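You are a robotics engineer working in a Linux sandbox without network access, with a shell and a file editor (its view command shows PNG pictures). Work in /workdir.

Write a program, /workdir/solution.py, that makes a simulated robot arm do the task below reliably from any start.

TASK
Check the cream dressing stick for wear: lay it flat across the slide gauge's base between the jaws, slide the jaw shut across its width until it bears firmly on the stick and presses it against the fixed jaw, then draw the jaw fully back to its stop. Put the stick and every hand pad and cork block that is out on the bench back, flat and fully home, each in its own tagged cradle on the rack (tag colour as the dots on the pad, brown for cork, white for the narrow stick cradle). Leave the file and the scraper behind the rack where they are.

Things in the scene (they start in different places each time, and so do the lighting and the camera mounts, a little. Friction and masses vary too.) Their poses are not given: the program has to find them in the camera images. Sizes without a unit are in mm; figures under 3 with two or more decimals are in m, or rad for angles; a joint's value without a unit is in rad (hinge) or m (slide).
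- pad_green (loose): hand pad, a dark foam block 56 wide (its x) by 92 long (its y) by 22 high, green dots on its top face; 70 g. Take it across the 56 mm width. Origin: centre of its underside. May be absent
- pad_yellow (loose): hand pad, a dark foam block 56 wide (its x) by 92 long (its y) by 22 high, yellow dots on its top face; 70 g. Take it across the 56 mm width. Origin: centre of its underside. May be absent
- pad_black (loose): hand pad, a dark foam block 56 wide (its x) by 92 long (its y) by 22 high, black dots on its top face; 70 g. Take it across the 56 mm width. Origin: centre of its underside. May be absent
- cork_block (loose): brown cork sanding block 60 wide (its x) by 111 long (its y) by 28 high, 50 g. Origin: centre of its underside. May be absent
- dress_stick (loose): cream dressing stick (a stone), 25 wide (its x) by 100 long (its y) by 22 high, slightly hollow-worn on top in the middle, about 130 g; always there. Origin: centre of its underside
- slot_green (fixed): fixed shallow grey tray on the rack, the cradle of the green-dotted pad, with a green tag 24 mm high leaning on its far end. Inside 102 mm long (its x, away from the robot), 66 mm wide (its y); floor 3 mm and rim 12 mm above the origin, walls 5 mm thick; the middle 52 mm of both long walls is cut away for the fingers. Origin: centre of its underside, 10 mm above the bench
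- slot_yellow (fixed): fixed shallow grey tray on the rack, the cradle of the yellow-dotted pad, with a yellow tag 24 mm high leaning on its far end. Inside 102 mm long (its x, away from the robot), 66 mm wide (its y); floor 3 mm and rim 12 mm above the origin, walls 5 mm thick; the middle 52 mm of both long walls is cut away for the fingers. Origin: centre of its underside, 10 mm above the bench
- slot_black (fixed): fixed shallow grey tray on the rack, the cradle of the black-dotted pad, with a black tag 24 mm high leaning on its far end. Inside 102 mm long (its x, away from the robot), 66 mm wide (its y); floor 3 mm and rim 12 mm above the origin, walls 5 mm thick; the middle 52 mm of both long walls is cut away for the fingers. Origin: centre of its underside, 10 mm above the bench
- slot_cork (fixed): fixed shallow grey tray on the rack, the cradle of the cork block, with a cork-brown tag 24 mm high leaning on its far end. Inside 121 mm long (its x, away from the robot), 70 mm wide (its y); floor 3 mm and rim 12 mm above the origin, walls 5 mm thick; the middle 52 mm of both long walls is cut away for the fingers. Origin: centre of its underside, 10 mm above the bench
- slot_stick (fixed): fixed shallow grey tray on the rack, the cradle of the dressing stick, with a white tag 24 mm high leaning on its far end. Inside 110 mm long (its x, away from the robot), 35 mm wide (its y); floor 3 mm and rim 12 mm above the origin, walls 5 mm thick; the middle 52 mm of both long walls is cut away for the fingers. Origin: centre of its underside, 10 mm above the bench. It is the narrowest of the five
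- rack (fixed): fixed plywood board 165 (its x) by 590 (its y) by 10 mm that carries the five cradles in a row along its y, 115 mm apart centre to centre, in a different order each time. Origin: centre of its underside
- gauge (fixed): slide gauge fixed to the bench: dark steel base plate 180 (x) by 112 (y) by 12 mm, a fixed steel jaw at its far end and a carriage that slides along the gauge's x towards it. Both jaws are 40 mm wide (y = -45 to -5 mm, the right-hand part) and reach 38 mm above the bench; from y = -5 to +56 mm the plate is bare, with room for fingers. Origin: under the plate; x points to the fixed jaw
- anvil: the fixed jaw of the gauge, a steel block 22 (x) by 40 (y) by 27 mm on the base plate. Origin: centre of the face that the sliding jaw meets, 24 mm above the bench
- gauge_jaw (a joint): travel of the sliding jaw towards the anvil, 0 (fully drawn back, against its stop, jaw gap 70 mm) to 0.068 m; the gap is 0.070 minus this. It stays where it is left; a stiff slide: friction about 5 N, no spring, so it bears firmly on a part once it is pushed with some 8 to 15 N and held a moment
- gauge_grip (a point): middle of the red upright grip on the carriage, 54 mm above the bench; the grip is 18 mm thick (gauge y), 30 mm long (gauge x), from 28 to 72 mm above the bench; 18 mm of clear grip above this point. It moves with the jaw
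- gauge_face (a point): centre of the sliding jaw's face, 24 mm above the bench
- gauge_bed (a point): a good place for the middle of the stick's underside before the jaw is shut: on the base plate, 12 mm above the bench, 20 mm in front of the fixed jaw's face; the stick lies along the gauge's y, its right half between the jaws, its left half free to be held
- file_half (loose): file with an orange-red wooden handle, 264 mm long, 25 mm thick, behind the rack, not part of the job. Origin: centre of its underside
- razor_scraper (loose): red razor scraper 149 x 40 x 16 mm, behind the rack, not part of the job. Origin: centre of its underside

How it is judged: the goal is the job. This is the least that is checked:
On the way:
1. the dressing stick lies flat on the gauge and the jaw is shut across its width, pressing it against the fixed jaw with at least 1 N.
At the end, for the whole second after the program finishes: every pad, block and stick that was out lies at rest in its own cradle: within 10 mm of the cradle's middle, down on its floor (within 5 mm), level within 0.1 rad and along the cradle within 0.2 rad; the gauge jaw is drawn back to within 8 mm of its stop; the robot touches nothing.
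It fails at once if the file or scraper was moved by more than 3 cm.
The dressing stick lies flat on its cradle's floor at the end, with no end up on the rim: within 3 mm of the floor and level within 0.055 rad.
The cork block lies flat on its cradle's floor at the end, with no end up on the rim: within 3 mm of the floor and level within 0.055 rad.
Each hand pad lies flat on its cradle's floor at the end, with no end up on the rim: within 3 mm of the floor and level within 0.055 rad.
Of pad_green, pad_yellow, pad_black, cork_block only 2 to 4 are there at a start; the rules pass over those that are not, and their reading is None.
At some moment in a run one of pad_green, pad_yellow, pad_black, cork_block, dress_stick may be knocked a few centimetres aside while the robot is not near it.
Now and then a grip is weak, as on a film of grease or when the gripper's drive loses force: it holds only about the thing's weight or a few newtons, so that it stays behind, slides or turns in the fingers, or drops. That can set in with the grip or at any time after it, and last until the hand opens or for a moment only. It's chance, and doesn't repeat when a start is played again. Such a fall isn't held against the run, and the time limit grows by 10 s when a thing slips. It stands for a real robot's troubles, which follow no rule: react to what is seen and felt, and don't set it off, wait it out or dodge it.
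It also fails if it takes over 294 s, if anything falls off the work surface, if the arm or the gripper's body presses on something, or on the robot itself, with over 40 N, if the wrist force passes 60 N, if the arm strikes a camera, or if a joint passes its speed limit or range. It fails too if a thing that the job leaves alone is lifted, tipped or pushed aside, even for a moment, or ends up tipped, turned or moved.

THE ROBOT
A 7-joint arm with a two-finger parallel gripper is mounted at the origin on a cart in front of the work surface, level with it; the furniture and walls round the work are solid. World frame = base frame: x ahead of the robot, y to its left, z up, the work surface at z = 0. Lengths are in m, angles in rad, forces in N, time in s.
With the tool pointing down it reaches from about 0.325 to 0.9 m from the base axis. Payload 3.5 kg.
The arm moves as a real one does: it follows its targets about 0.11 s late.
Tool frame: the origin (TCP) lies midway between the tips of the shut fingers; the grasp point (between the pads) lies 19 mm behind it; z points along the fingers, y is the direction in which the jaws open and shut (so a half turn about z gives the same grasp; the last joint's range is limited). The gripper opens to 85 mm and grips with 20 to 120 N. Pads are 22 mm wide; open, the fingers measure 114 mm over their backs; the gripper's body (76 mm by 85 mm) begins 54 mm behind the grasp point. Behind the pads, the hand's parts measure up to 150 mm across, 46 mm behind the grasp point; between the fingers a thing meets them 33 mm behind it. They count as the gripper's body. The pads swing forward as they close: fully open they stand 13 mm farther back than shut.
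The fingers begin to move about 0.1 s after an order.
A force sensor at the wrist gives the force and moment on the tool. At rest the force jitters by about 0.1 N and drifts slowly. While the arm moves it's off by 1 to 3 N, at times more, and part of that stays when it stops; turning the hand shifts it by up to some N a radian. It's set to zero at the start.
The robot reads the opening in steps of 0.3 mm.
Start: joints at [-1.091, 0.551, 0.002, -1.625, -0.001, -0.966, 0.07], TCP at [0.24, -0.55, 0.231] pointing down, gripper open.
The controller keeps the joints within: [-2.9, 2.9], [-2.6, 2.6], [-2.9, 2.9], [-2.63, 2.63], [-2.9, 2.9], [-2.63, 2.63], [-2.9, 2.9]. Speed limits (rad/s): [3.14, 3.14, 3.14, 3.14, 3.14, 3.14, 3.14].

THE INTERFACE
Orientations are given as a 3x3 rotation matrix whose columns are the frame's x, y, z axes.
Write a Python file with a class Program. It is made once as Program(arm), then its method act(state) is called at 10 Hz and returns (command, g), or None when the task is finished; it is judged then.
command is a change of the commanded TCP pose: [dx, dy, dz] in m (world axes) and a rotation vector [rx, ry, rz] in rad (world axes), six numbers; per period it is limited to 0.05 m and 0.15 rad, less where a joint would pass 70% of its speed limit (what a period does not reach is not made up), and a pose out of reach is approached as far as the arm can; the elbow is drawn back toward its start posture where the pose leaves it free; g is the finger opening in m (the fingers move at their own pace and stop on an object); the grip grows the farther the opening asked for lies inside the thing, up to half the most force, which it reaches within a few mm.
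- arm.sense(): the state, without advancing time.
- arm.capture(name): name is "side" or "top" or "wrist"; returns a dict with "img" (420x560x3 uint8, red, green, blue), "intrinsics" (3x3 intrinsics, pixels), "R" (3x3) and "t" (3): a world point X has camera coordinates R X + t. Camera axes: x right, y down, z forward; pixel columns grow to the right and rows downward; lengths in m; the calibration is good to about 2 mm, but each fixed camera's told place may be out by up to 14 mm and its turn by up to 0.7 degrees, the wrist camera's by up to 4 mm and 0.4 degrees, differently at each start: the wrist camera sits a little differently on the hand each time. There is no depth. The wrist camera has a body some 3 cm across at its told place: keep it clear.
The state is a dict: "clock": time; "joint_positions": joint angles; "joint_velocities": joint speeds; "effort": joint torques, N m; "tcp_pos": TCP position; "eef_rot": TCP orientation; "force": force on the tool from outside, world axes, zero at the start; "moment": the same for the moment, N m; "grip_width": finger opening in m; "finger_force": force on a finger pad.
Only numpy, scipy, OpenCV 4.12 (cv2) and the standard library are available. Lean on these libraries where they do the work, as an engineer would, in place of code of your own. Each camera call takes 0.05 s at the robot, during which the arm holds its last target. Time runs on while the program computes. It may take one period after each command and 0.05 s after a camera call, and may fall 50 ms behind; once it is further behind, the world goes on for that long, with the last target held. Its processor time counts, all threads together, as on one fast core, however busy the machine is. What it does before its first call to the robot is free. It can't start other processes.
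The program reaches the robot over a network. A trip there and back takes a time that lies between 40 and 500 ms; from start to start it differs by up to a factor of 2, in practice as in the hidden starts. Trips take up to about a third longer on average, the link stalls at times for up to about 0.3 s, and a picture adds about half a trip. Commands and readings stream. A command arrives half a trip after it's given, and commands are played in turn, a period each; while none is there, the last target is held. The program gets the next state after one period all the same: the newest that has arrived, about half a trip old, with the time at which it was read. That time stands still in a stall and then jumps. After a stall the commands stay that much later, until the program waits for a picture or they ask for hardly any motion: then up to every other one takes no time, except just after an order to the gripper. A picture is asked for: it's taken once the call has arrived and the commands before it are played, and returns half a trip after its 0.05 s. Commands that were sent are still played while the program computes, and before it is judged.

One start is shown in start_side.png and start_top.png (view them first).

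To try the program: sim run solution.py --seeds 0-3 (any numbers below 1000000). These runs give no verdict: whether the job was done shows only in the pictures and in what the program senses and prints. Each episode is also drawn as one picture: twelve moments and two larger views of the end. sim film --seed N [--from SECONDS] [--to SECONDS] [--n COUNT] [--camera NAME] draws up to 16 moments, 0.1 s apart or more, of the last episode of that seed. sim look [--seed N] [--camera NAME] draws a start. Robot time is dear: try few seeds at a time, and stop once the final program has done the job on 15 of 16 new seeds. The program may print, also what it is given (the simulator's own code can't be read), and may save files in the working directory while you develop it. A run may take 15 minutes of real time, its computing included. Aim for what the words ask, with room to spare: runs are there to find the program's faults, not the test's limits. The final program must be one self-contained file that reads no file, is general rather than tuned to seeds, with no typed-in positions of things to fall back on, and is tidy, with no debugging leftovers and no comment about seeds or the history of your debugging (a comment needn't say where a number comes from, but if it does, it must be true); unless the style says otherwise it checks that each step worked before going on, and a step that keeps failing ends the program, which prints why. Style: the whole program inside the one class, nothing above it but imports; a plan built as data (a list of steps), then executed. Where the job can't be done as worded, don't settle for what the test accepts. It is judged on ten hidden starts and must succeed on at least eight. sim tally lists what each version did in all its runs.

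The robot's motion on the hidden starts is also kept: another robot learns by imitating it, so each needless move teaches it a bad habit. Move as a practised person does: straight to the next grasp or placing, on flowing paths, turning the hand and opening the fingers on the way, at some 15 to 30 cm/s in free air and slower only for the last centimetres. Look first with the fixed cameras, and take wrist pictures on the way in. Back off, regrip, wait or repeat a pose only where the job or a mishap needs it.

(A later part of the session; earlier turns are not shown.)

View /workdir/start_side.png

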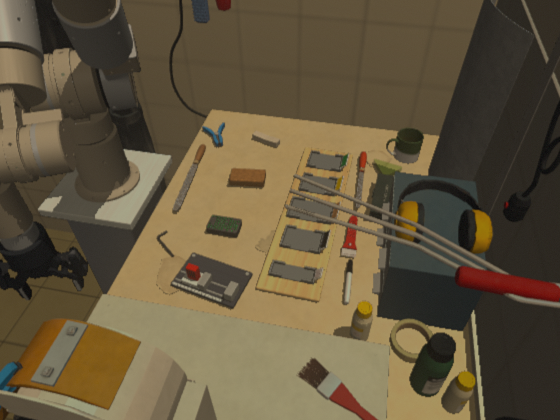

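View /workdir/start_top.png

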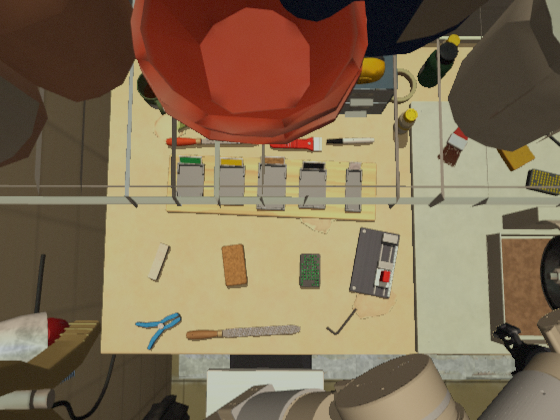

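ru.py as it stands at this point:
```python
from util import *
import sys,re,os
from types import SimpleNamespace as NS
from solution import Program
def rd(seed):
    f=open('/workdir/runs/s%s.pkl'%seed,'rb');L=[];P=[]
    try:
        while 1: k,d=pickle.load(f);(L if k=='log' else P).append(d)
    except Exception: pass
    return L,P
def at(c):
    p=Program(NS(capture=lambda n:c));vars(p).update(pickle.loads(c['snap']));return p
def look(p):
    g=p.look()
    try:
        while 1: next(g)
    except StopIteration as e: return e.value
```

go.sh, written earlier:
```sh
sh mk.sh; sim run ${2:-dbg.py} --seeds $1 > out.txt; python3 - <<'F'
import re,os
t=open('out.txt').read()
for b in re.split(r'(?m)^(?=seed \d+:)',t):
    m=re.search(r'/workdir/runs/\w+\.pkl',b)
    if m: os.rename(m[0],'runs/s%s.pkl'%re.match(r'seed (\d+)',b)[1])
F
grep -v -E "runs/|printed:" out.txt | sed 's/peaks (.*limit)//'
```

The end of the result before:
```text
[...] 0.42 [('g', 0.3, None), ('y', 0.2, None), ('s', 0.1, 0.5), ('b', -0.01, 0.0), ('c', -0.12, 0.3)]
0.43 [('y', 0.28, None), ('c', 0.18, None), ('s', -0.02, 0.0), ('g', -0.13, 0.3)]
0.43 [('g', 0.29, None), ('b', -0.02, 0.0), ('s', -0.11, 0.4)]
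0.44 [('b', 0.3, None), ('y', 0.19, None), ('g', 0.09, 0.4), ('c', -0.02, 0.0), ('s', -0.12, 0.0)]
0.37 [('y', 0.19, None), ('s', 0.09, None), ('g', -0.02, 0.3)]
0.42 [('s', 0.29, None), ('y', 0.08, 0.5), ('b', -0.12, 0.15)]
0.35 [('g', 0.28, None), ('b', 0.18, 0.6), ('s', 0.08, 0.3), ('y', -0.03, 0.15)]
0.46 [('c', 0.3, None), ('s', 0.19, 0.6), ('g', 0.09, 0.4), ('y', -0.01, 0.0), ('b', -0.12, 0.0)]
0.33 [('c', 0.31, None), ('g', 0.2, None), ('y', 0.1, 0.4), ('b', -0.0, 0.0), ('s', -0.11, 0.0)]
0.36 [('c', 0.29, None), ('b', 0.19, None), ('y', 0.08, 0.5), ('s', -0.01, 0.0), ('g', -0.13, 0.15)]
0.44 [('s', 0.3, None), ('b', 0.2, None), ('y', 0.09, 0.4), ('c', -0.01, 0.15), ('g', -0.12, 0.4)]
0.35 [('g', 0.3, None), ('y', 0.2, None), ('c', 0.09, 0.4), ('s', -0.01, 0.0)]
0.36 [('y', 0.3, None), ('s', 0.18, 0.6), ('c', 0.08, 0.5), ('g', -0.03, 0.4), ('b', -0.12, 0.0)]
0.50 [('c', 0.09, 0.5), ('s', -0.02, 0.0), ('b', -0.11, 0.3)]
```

```bash
cd /workdir; time sh go.sh 5
```

```text
seed 5: ran (48.58 s, 0.28 s of it while the program computed)
  : {'wrist_N': 20.48, 'joint_speed': 0.34}
    The stick gauges 26 mm.
    18.4 s, open_jaw: the jaw meets nothing
    23.8 s, open_jaw: the jaw meets nothing
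    29.3 s, open_jaw: the jaw meets nothing
    34.8 s, open_jaw: the jaw meets nothing
    40.3 s, open_jaw: the jaw meets nothing
    45.8 s, open_jaw: the jaw meets nothing
    Giving up: open_jaw failed 6 times
seed 5 drawn, picture: /workdir/pics/film_24_5.png
1 run

real	0m58.581s
user	0m0.104s
sys	0m0.039s
```

```bash
cd /workdir; cat > lg.py <<'E'
from ru import *
L,P=rd(sys.argv[1]);a,b=map(float,sys.argv[2:4])
for st,t,g,h in L[::int(sys.argv[4]) if len(sys.argv)>4 else 1]:
    if a<=st['clock']<=b: print('%.2f'%st['clock'],(t[:3]*1e3).round(1),t[3:5].round(2),((st['tcp_pos']-t[:3])*1e3).round(1),st['force'].round(1),'%.0f %.1f %.0f'%(g*1e3,st['grip_width']*1e3,st['finger_force']),h)
E
python3 lg.py 5 3.6 18.6
```

```text
3.65 [ 405.7 -116.2   34.8] [0.23 0.  ] [-1.1  2.8 35. ] [-0.9 -1.1  0. ] 45 44.9 0 None
3.68 [ 406.  -116.6   22.5] [0.23 0.  ] [-1.2  3.  43.9] [-0.6 -1.2  0.4] 45 44.9 0 None
3.85 [ 406.  -116.7   12.7] [0.23 0.  ] [-2.6  2.1 34.4] [-1.2 -2.1 -2. ] 45 44.9 0 None
3.95 [ 406.  -116.7    6.3] [0.23 0.  ] [ 0.1  1.1 36.6] [-0.8 -1.6  1.6] 45 44.9 0 None
4.05 [ 406.  -116.7    3.5] [0.23 0.  ] [ 0.9  0.3 27.9] [-0.2 -2.2  0.8] 45 44.9 0 None
4.15 [ 406.  -116.7    2.5] [0.23 0.  ] [-0.2  0.4 16.3] [-1.2 -1.8 -0.5] 45 44.9 0 None
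4.25 [ 406.  -116.7    2.5] [0.23 0.  ] [-0.7  0.5  7.3] [-0.6 -1.4 -0. ] 45 44.9 0 None
4.35 [ 406.  -116.7    2.5] [0.23 0.  ] [-0.5  0.4  2.5] [-0.7 -1.5 -0.1] 17 44.9 0 None
4.45 [ 406.  -116.7    2.5] [0.23 0.  ] [0.1 0.3 1. ] [-0.6 -1.4  0.3] 17 44.9 0 None
4.55 [ 406.  -116.7    2.5] [0.23 0.  ] [0.5 0.1 0.8] [-0.9 -1.8  0.2] 17 44.9 0 None
4.65 [ 406.  -116.7    2.5] [0.23 0.  ] [1.  0.  0.9] [-0.7 -1.7 -0. ] 17 41.4 0 None
4.75 [ 406.  -116.7    2.5] [0.23 0.  ] [ 1.  -0.   0.8] [-0.8 -1.6  0. ] 17 26.6 0 None
4.85 [ 406.  -116.7    2.5] [0.23 0.  ] [1.2 0.  1. ] [-2.4 -0.8  4.6] 17 23.6 61 None
4.95 [ 406.  -116.7    4.8] [0.23 0.  ] [ 1.3 -0.  -1.3] [-0.6 -0.4  8.7] 17 23.6 61 stick
5.05 [ 406.  -116.7   11.3] [0.23 0.  ] [ 1.3 -0.  -7.8] [-0.6 -0.7  8. ] 17 23.6 61 stick
5.15 [ 406.  -116.7   22. ] [0.23 0.  ] [  1.3  -0.  -18.5] [-0.5 -0.5  8.2] 17 23.6 61 stick
5.25 [ 406.  -116.7   35. ] [0.23 0.  ] [  0.8   0.1 -31.4] [-0.3 -1.6 -1.3] 17 23.6 60 stick
5.35 [ 406.4 -117.4   47.1] [ 0.24 -0.  ] [ -1.6   1.2 -40.5] [-0.9 -1.4 -2.2] 17 23.6 60 stick
5.45 [ 408.9 -121.5   55.2] [ 0.28 -0.  ] [ -3.7   5.1 -40.4] [-0.9 -1.6 -2.8] 17 23.6 60 stick
5.55 [ 413.4 -129.    59.1] [ 0.37 -0.  ] [ -7.6  12.4 -32.1] [-0.3 -1.7 -2.1] 17 23.6 60 stick
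5.65 [ 419.6 -139.4   59.5] [ 0.48 -0.  ] [-12.8  22.4 -19.1] [-1.3 -1.7 -1.5] 17 23.6 60 stick
5.75 [ 426.  -150.1   59.5] [ 0.6 -0. ] [-17.8  31.6  -7.9] [-0.8 -0.6 -0.7] 17 23.6 60 stick
5.85 [ 432.4 -160.8   59.5] [ 0.72 -0.  ] [-21.2  36.7  -1.2] [-0.4 -1.9  0.2] 17 23.6 60 stick
5.95 [ 438.8 -171.5   59.5] [ 0.84 -0.  ] [-22.8  39.2   1.5] [-1.4 -1.7 -0.3] 17 23.6 60 stick
6.05 [ 445.2 -182.2   59.5] [ 0.96 -0.  ] [-23.6  39.4   1.6] [-0.4 -2.6 -1.2] 17 23.6 60 stick
6.15 [ 451.7 -192.9   59.5] [ 1.08 -0.  ] [-23.8  39.2   1.7] [-0.7 -1.9 -1.4] 17 23.6 60 stick
6.25 [ 458.1 -203.7   59.5] [ 1.2 -0. ] [-23.8  39.1   1.8] [-0.9 -2.3 -1.5] 17 23.6 60 stick
6.35 [ 464.5 -214.4   59.5] [ 1.32 -0.  ] [-24.1  39.    1.7] [-0.2 -3.  -1.8] 17 23.6 60 stick
6.45 [ 470.9 -225.1   59.5] [ 1.44 -0.  ] [-24.2  39.    1.7] [-0.3 -2.9 -1.7] 17 23.6 60 stick
6.55 [ 476.8 -237.6   59.5] [ 1.55 -0.  ] [-23.9  40.8   1.6] [-0.2 -3.  -1.7] 17 23.6 60 stick
6.65 [ 481.3 -254.9   59.5] [ 1.62 -0.  ] [-22.   47.4   1.6] [ 0.9 -2.4 -0.6] 17 23.6 60 stick
6.75 [ 483.9 -272.    59.5] [ 1.65 -0.  ] [-18.4  53.7   1.5] [ 0.4 -3.9 -1. ] 17 23.6 60 stick
6.85 [ 484.9 -284.1   59.5] [ 1.65 -0.  ] [-13.3  54.7   1.5] [ 1.1 -2.2 -2. ] 17 23.6 60 stick
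6.95 [ 485.2 -288.1   59.5] [ 1.65 -0.  ] [-8.1 44.7  1.4] [ 1.1 -1.9 -2.1] 17 23.6 60 stick
7.05 [ 485.2 -288.1   59.5] [ 1.65 -0.  ] [-4.5 27.3  1.3] [ 0.9 -2.9 -1.1] 17 23.6 60 stick
7.15 [ 485.6 -287.7   58. ] [ 1.65 -0.  ] [-2.9 10.8  2.6] [-0.4 -3.9 -1.1] 17 23.6 60 stick
7.51 [ 486.4 -286.8   53.7] [ 1.65 -0.  ] [-1.2 -0.5  6.4] [ 0.7 -2.7 -1.1] 17 23.6 60 stick
7.61 [ 487.2 -286.    46.5] [ 1.65 -0.  ] [-2.2 -1.6 13.3] [ 0.6 -3.3 -1.1] 17 23.6 60 stick
7.71 [ 487.6 -285.5   37.9] [ 1.65 -0.  ] [-1.9 -2.  20. ] [ 0.6 -3.5 -0.8] 17 23.6 60 stick
7.81 [ 487.7 -285.5   30.5] [ 1.65 -0.  ] [-0.7 -1.2 22.4] [ 0.7 -3.  -0.8] 17 23.6 60 stick
7.91 [ 487.7 -285.5   24.6] [ 1.65 -0.  ] [-0.1 -0.  20.5] [ 1.2 -3.4 -0.8] 17 23.6 60 stick
8.01 [ 487.7 -285.5   20.3] [ 1.65 -0.  ] [-0.1  0.7 15.9] [ 1.1 -2.7 -1.3] 17 23.6 60 stick
8.11 [ 487.7 -285.5   17.6] [ 1.65 -0.  ] [-0.3  0.7 11.4] [ 1.  -3.  -1.5] 17 23.6 60 stick
8.21 [ 487.7 -285.5   16.3] [ 1.65 -0.  ] [-0.2  0.5  7.3] [ 0.6 -3.1 -1.3] 17 23.6 60 stick
8.31 [ 487.7 -285.5   16.2] [ 1.65 -0.  ] [0.  0.4 3.7] [ 0.8 -2.9 -1.2] 17 23.6 60 stick
8.41 [ 487.7 -285.5   16.2] [ 1.65 -0.  ] [0.1 0.3 1.5] [ 0.9 -2.9 -1.5] 41 23.6 60 None
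8.51 [ 487.7 -285.5   16.2] [ 1.65 -0.  ] [0.2 0.2 0.6] [ 0.8 -2.9 -1.2] 41 23.6 60 None
8.61 [ 487.7 -285.5   16.2] [ 1.65 -0.  ] [0.3 0.1 0.6] [ 0.9 -2.8 -0.6] 41 25.1 5 None
8.71 [ 487.7 -285.5   18.5] [ 1.65 -0.  ] [ 0.6 -0.1 -1.5] [ 1.  -3.   0.3] 41 39.4 0 None
8.81 [ 487.7 -285.5   25. ] [ 1.65 -0.  ] [ 0.7 -0.  -8.1] [ 0.8 -3.   0.2] 41 40.9 0 None
8.91 [ 487.7 -285.5   35.7] [ 1.65 -0.  ] [  0.5   0.1 -18.7] [ 0.8 -3.1 -0.2] 41 40.9 0 None
9.01 [ 487.7 -285.5   48.7] [ 1.65 -0.  ] [ -0.5   0.7 -30. ] [ 0.5 -3.1 -0.8] 41 40.9 0 None
9.11 [ 487.7 -285.5   61.7] [ 1.65 -0.  ] [ -0.6   0.7 -36. ] [ 0.5 -2.6 -0.4] 41 40.9 0 None
9.21 [ 487.5 -285.6   74.6] [ 1.65 -0.  ] [  0.    0.4 -37.3] [ 0.3 -3.  -0.6] 46 40.9 0 None
9.31 [ 482.5 -288.9   84.6] [ 1.65 -0.  ] [  5.6   3.3 -33.6] [ 0.7 -3.   0.1] 46 40.9 0 None
9.41 [ 470.5 -297.    90.4] [ 1.65 -0.  ] [ 17.7  11.3 -26.1] [ 0.7 -2.8 -0.6] 46 41.7 0 None
9.51 [ 451.6 -309.6   92. ] [ 1.65 -0.  ] [ 36.1  23.7 -15.4] [ 1.2 -3.   0.2] 46 45.9 0 None
9.61 [ 433.  -322.1   92. ] [ 1.65 -0.  ] [50.3 32.8 -5.9] [ 2.3 -2.6  1.2] 46 45.9 0 None
9.71 [ 421.3 -330.    92. ] [ 1.65 -0.  ] [48.7 31.7 -0.7] [ 2.4 -2.4  0.8] 46 45.9 0 None
9.81 [ 416.5 -333.2   92. ] [ 1.65 -0.  ] [33.7 22.4  0.9] [ 0.6 -3.5  0.5] 46 45.9 0 None
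9.91 [ 416.4 -333.2   92. ] [ 1.65 -0.  ] [15.2 10.3  1. ] [-0.3 -3.1 -0. ] 46 45.9 0 None
10.01 [ 416.4 -333.2   92. ] [ 1.65 -0.  ] [3.7 2.6 1. ] [-0.3 -3.6  0.4] 46 45.9 0 None
10.11 [ 416.3 -333.3   89.7] [ 1.65 -0.  ] [0.3 0.  3.1] [ 0.6 -3.2 -0.2] 46 45.9 0 None
10.39 [ 416.1 -333.4   83.2] [ 1.65 -0.  ] [0.7 0.7 9.2] [ 1.  -3.1 -0. ] 46 45.9 0 None
10.49 [ 415.9 -333.5   72.5] [ 1.65 -0.  ] [ 0.9  0.5 19.5] [ 0.8 -2.8  0.2] 46 45.9 0 None
10.59 [ 415.9 -333.5   61.5] [ 1.65 -0.  ] [ 1.1  0.1 27.7] [ 0.8 -3.2  0.6] 46 45.9 0 None
10.69 [ 415.9 -333.5   54.7] [ 1.65 -0.  ] [ 1.4 -0.4 27.2] [ 0.4 -3.   0.4] 46 45.9 0 None
10.79 [ 415.9 -333.5   52. ] [ 1.65 -0.  ] [ 1.  -0.1 18.7] [ 1.  -2.9 -0.3] 46 45.9 0 None
10.89 [ 415.9 -333.5   52. ] [ 1.65 -0.  ] [-0.3  0.7  7.6] [ 0.3 -3.2 -0.8] 46 45.9 0 None
10.99 [ 415.9 -333.5   52. ] [ 1.65 -0.  ] [-0.5  0.9  1.4] [ 0.8 -3.1 -0.3] 22 45.9 0 None
11.09 [ 415.9 -333.5   52. ] [ 1.65 -0.  ] [-0.8  0.9 -0.3] [ 0.7 -3.  -0.2] 22 45.9 0 None
11.19 [ 415.9 -333.5   52. ] [ 1.65 -0.  ] [0.  0.3 0.4] [ 0.9 -3.2  0.1] 22 45.4 0 None
11.29 [ 415.9 -333.5   52. ] [ 1.65 -0.  ] [0.3 0.  0.7] [ 0.6 -2.9 -0.2] 22 31.4 0 None
11.39 [ 415.9 -333.5   52. ] [ 1.65 -0.  ] [0.  0.  1.1] [-0.6 -1.2  7.5] 22 28.6 61 None
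11.49 [ 416.7 -333.5   52. ] [ 1.65 -0.  ] [-0.8 -0.   1.1] [-0.8 -1.2  6.5] 22 28.6 61 grip
11.59 [ 418.9 -333.3   52. ] [ 1.65 -0.  ] [-3.  -0.2  1.1] [-1.  -1.1  7.6] 22 28.6 61 grip
11.69 [ 422.6 -333.    52. ] [ 1.65 -0.  ] [-6.7 -0.5  1.1] [-1.6 -1.4  7.6] 22 28.6 61 grip
11.79 [ 427.1 -332.7   52. ] [ 1.65 -0.  ] [-11.1  -0.8   1.1] [-4.2 -2.   8. ] 22 28.6 61 grip
11.89 [ 431.6 -332.4   52. ] [ 1.65 -0.  ] [-14.2  -1.    1.1] [-5.  -1.9  9. ] 22 28.6 62 grip
11.99 [ 436.1 -332.    52. ] [ 1.65 -0.  ] [-14.9  -1.    1.1] [-4.5 -1.4  9.3] 22 28.6 62 grip
12.09 [ 440.3 -331.7   52. ] [ 1.65 -0.  ] [-14.7  -1.    1.1] [-4.4 -1.2  9.9] 22 28.6 62 grip
12.19 [ 443.3 -331.5   52. ] [ 1.65 -0.  ] [-13.   -0.8   1. ] [-4.5 -1.4 10.6] 22 28.6 62 grip
12.29 [ 444.8 -331.4   52. ] [ 1.65 -0.  ] [-10.1  -0.5   1. ] [-4.9 -1.1 10.7] 22 28.6 62 grip
12.39 [ 445.  -331.3   52. ] [ 1.65 -0.  ] [-6.2 -0.2  1. ] [-4.2 -1.3 11.3] 22 28.6 62 grip
12.49 [ 445.4 -331.3   52. ] [ 1.65 -0.  ] [-3.9 -0.   1.1] [-5.2 -0.8 12.2] 22 28.6 62 grip
12.59 [ 445.8 -331.3   52. ] [ 1.65 -0.  ] [-2.9  0.1  1. ] [-5.1 -1.2 12. ] 22 28.6 62 grip
12.69 [ 446.2 -331.2   52. ] [ 1.65 -0.  ] [-3.   0.1  1.1] [-5.4 -1.1 11.6] 22 28.6 62 grip
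12.79 [ 446.6 -331.2   52. ] [ 1.65 -0.  ] [-3.1  0.1  1.1] [-5.4 -1.1 11.5] 22 28.6 62 grip
12.89 [ 447.  -331.2   52. ] [ 1.65 -0.  ] [-3.1  0.   1.1] [-5.3 -1.  11.5] 22 28.6 62 grip
12.99 [ 447.4 -331.2   52. ] [ 1.65 -0.  ] [-3.2  0.   1. ] [-5.9 -1.1 11.6] 22 28.6 62 grip
13.09 [ 447.8 -331.1   52. ] [ 1.65 -0.  ] [-3.4  0.1  1.1] [-6.  -0.9 11.9] 22 28.6 62 grip
13.19 [ 448.2 -331.1   52. ] [ 1.65 -0.  ] [-3.4  0.   1. ] [-6.  -1.1 11.6] 22 28.6 62 grip
13.29 [ 448.6 -331.1   52. ] [ 1.65 -0.  ] [-3.4  0.1  1. ] [-6.  -1.1 11.8] 22 28.6 62 grip
13.39 [ 449. -331.   52.] [ 1.65 -0.  ] [-3.4  0.1  1. ] [-6.1 -1.3 11.8] 22 28.6 62 grip
13.49 [ 449.4 -331.    52. ] [ 1.65 -0.  ] [-3.7  0.   1.1] [-6.8 -1.3 12.2] 22 28.6 62 grip
13.59 [ 449.8 -331.    52. ] [ 1.65 -0.  ] [-4.1 -0.   1.1] [-7.7 -1.3 12.6] 22 28.6 62 grip
13.69 [ 450.2 -330.9   52. ] [ 1.65 -0.  ] [-4.5 -0.   1.1] [-8.5 -1.5 12.9] 22 28.6 62 grip
13.79 [ 450.6 -330.9   52. ] [ 1.65 -0.  ] [-4.9 -0.1  1.1] [-9.2 -1.6 13.2] 22 28.6 62 grip
13.89 [ 451.  -330.9   52. ] [ 1.65 -0.  ] [-5.3 -0.1  1.1] [-10.   -1.6  13.7] 22 28.6 62 grip
13.99 [ 451.4 -330.9   52. ] [ 1.65 -0.  ] [-5.7 -0.1  1.1] [-10.7  -1.6  14.2] 22 28.6 62 grip
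14.09 [ 451.4 -330.9   52. ] [ 1.65 -0.  ] [-5.7 -0.1  1. ] [-11.5  -1.8  14.6] 22 28.6 62 grip
14.19 [ 451.4 -330.9   52. ] [ 1.65 -0.  ] [-5.7 -0.1  1.1] [-12.3  -1.8  14.9] 22 28.6 62 grip
14.29 [ 451.4 -330.9   52. ] [ 1.65 -0.  ] [-5.7 -0.1  1.1] [-12.8  -1.8  15.3] 22 28.6 62 grip
14.39 [ 451.4 -330.9   52. ] [ 1.65 -0.  ] [-5.7 -0.1  1.1] [-12.8  -1.8  15.3] 22 28.6 62 grip
14.49 [ 450.6 -330.9   52. ] [ 1.65 -0.  ] [-4.9 -0.   1.1] [-12.8  -1.8  15.3] 22 28.6 62 grip
14.59 [ 448.3 -331.1   52. ] [ 1.65 -0.  ] [-2.7  0.1  1.1] [-12.8  -1.7  15.2] 22 28.6 62 grip
14.69 [ 444.6 -331.4   52. ] [ 1.65 -0.  ] [1.  0.4 1. ] [-12.1  -1.9  14.6] 22 28.6 62 grip
14.79 [ 440.2 -331.7   52. ] [ 1.65 -0.  ] [5.5 0.8 1.1] [-10.9  -1.4  15.6] 22 28.6 62 grip
14.89 [ 435.7 -332.    52. ] [ 1.65 -0.  ] [10.   1.1  1. ] [-6.6 -1.1 16.7] 22 28.6 62 grip
14.99 [ 431.2 -332.4   52. ] [ 1.65 -0.  ] [14.4  1.3  1. ] [ 1.1 -0.2 12.6] 22 28.6 62 grip
15.09 [ 426.7 -332.7   52. ] [ 1.65 -0.  ] [17.9  1.6  1. ] [ 6.1 -0.5  9. ] 22 28.6 62 grip
15.19 [ 422.2 -333.1   52. ] [ 1.65 -0.  ] [17.6  1.5  1. ] [ 4.9 -0.4  9.4] 22 28.6 62 grip
15.29 [ 417.7 -333.4   52. ] [ 1.65 -0.  ] [17.6  1.5  1. ] [ 5.5 -0.9  8.7] 22 28.6 62 grip
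15.39 [ 413.2 -333.7   52. ] [ 1.65 -0.  ] [17.6  1.5  1. ] [ 5.8 -0.6  8.4] 22 28.6 62 grip
15.49 [ 408.9 -334.1   52. ] [ 1.65 -0.  ] [17.4  1.4  1. ] [ 5.4 -0.7  8.7] 22 28.6 62 grip
15.59 [ 405.9 -334.3   52. ] [ 1.65 -0.  ] [15.9  1.3  1. ] [ 5.6 -0.6  8.6] 22 28.6 62 grip
15.69 [ 404.4 -334.4   52. ] [ 1.65 -0.  ] [13.  1.  1.] [ 5.9 -0.9  8.4] 22 28.6 61 grip
15.79 [ 404.1 -334.4   52. ] [ 1.65 -0.  ] [9.1 0.7 1. ] [ 5.6 -0.7  8.1] 22 28.6 61 grip
15.89 [ 403.7 -334.5   52. ] [ 1.65 -0.  ] [6.5 0.5 1. ] [ 5.3 -0.9  8.1] 22 28.6 61 grip
15.99 [ 403.3 -334.5   52. ] [ 1.65 -0.  ] [5.4 0.3 1.1] [ 5.4 -0.9  8. ] 22 28.6 61 grip
16.09 [ 402.9 -334.5   52. ] [ 1.65 -0.  ] [5.4 0.3 1.1] [ 5.7 -0.6  8.3] 22 28.6 61 grip
16.19 [ 402.5 -334.6   52. ] [ 1.65 -0.  ] [5.3 0.3 1. ] [ 5.6 -0.5  8.2] 22 28.6 61 grip
16.29 [ 402.1 -334.6   52. ] [ 1.65 -0.  ] [5.2 0.3 1. ] [ 5.8 -0.2  8.5] 22 28.6 61 grip
16.39 [ 401.7 -334.6   52. ] [ 1.65 -0.  ] [5.2 0.4 1. ] [ 5.7 -0.1  8.7] 22 28.6 61 grip
16.49 [ 401.3 -334.6   52. ] [ 1.65 -0.  ] [5.1 0.3 1. ] [5.8 0.1 9. ] 22 28.6 62 grip
16.59 [ 400.9 -334.7   52. ] [ 1.65 -0.  ] [5.1 0.3 1.1] [5.8 0.4 9.2] 22 28.6 62 grip
16.69 [ 400.5 -334.7   52. ] [ 1.65 -0.  ] [5.  0.3 1. ] [5.6 0.7 9.6] 22 28.6 62 grip
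16.79 [ 400.1 -334.7   52. ] [ 1.65 -0.  ] [5.  0.3 1.1] [ 5.5  0.5 10.3] 22 28.6 62 grip
16.89 [ 399.7 -334.8   52. ] [ 1.65 -0.  ] [5.  0.3 1.1] [ 5.4  0.7 10.5] 22 28.6 62 grip
16.99 [ 399.3 -334.8   52. ] [ 1.65 -0.  ] [5.  0.3 1.1] [ 5.6  0.8 10.5] 22 28.6 62 grip
17.09 [ 398.9 -334.8   52. ] [ 1.65 -0.  ] [4.9 0.3 1. ] [ 5.4  0.8 10.3] 22 28.6 62 grip
17.19 [ 398.5 -334.9   52. ] [ 1.65 -0.  ] [4.9 0.3 1. ] [ 5.5  0.8 10.2] 22 28.6 62 grip
17.29 [ 398.1 -334.9   52. ] [ 1.65 -0.  ] [4.9 0.3 1. ] [ 5.6  0.9 10.2] 22 28.6 62 grip
17.39 [ 397.7 -334.9   52. ] [ 1.65 -0.  ] [5.  0.2 1.1] [ 5.4  0.9 10.3] 22 28.6 62 grip
17.49 [ 397.3 -334.9   52. ] [ 1.65 -0.  ] [4.9 0.2 1. ] [ 5.4  0.8 10.1] 22 28.6 62 grip
17.59 [ 396.9 -335.    52. ] [ 1.65 -0.  ] [5.  0.2 1.1] [5.4 0.6 9.9] 22 28.6 62 grip
17.69 [ 396.5 -335.    52. ] [ 1.65 -0.  ] [5.  0.3 1. ] [5.4 0.6 9.8] 22 28.6 62 grip
17.79 [ 396.1 -335.    52. ] [ 1.65 -0.  ] [5.  0.2 1.1] [5.5 0.6 9.7] 22 28.6 62 grip
17.89 [ 395.7 -335.1   52. ] [ 1.65 -0.  ] [5.1 0.2 1. ] [5.6 0.3 9.5] 22 28.6 62 grip
17.99 [ 395.3 -335.1   52. ] [ 1.65 -0.  ] [5.3 0.3 1. ] [6.5 0.5 9.1] 22 28.6 62 grip
18.09 [ 394.9 -335.1   52. ] [ 1.65 -0.  ] [5.8 0.3 1. ] [7.3 0.5 9.1] 22 28.6 62 grip
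18.19 [ 394.5 -335.2   52. ] [ 1.65 -0.  ] [6.1 0.3 1. ] [7.9 0.8 8.8] 22 28.6 62 grip
18.29 [ 394.1 -335.2   52. ] [ 1.65 -0.  ] [6.6 0.3 1. ] [8.7 0.9 8.5] 22 28.6 61 grip
18.39 [ 396.1 -335.1   52.3] [ 1.65 -0.  ] [4.5 0.3 0.7] [9.5 1.  8.2] 22 28.6 61 grip
18.49 [ 398.1 -335.    52.6] [ 1.65 -0.  ] [2.5 0.1 0.4] [10.3  1.1  7.8] 22 28.6 61 grip
18.59 [ 400.2 -334.8   53. ] [ 1.65 -0.  ] [ 0.4 -0.1  0.1] [10.8  1.2  7. ] 22 28.6 61 grip
```

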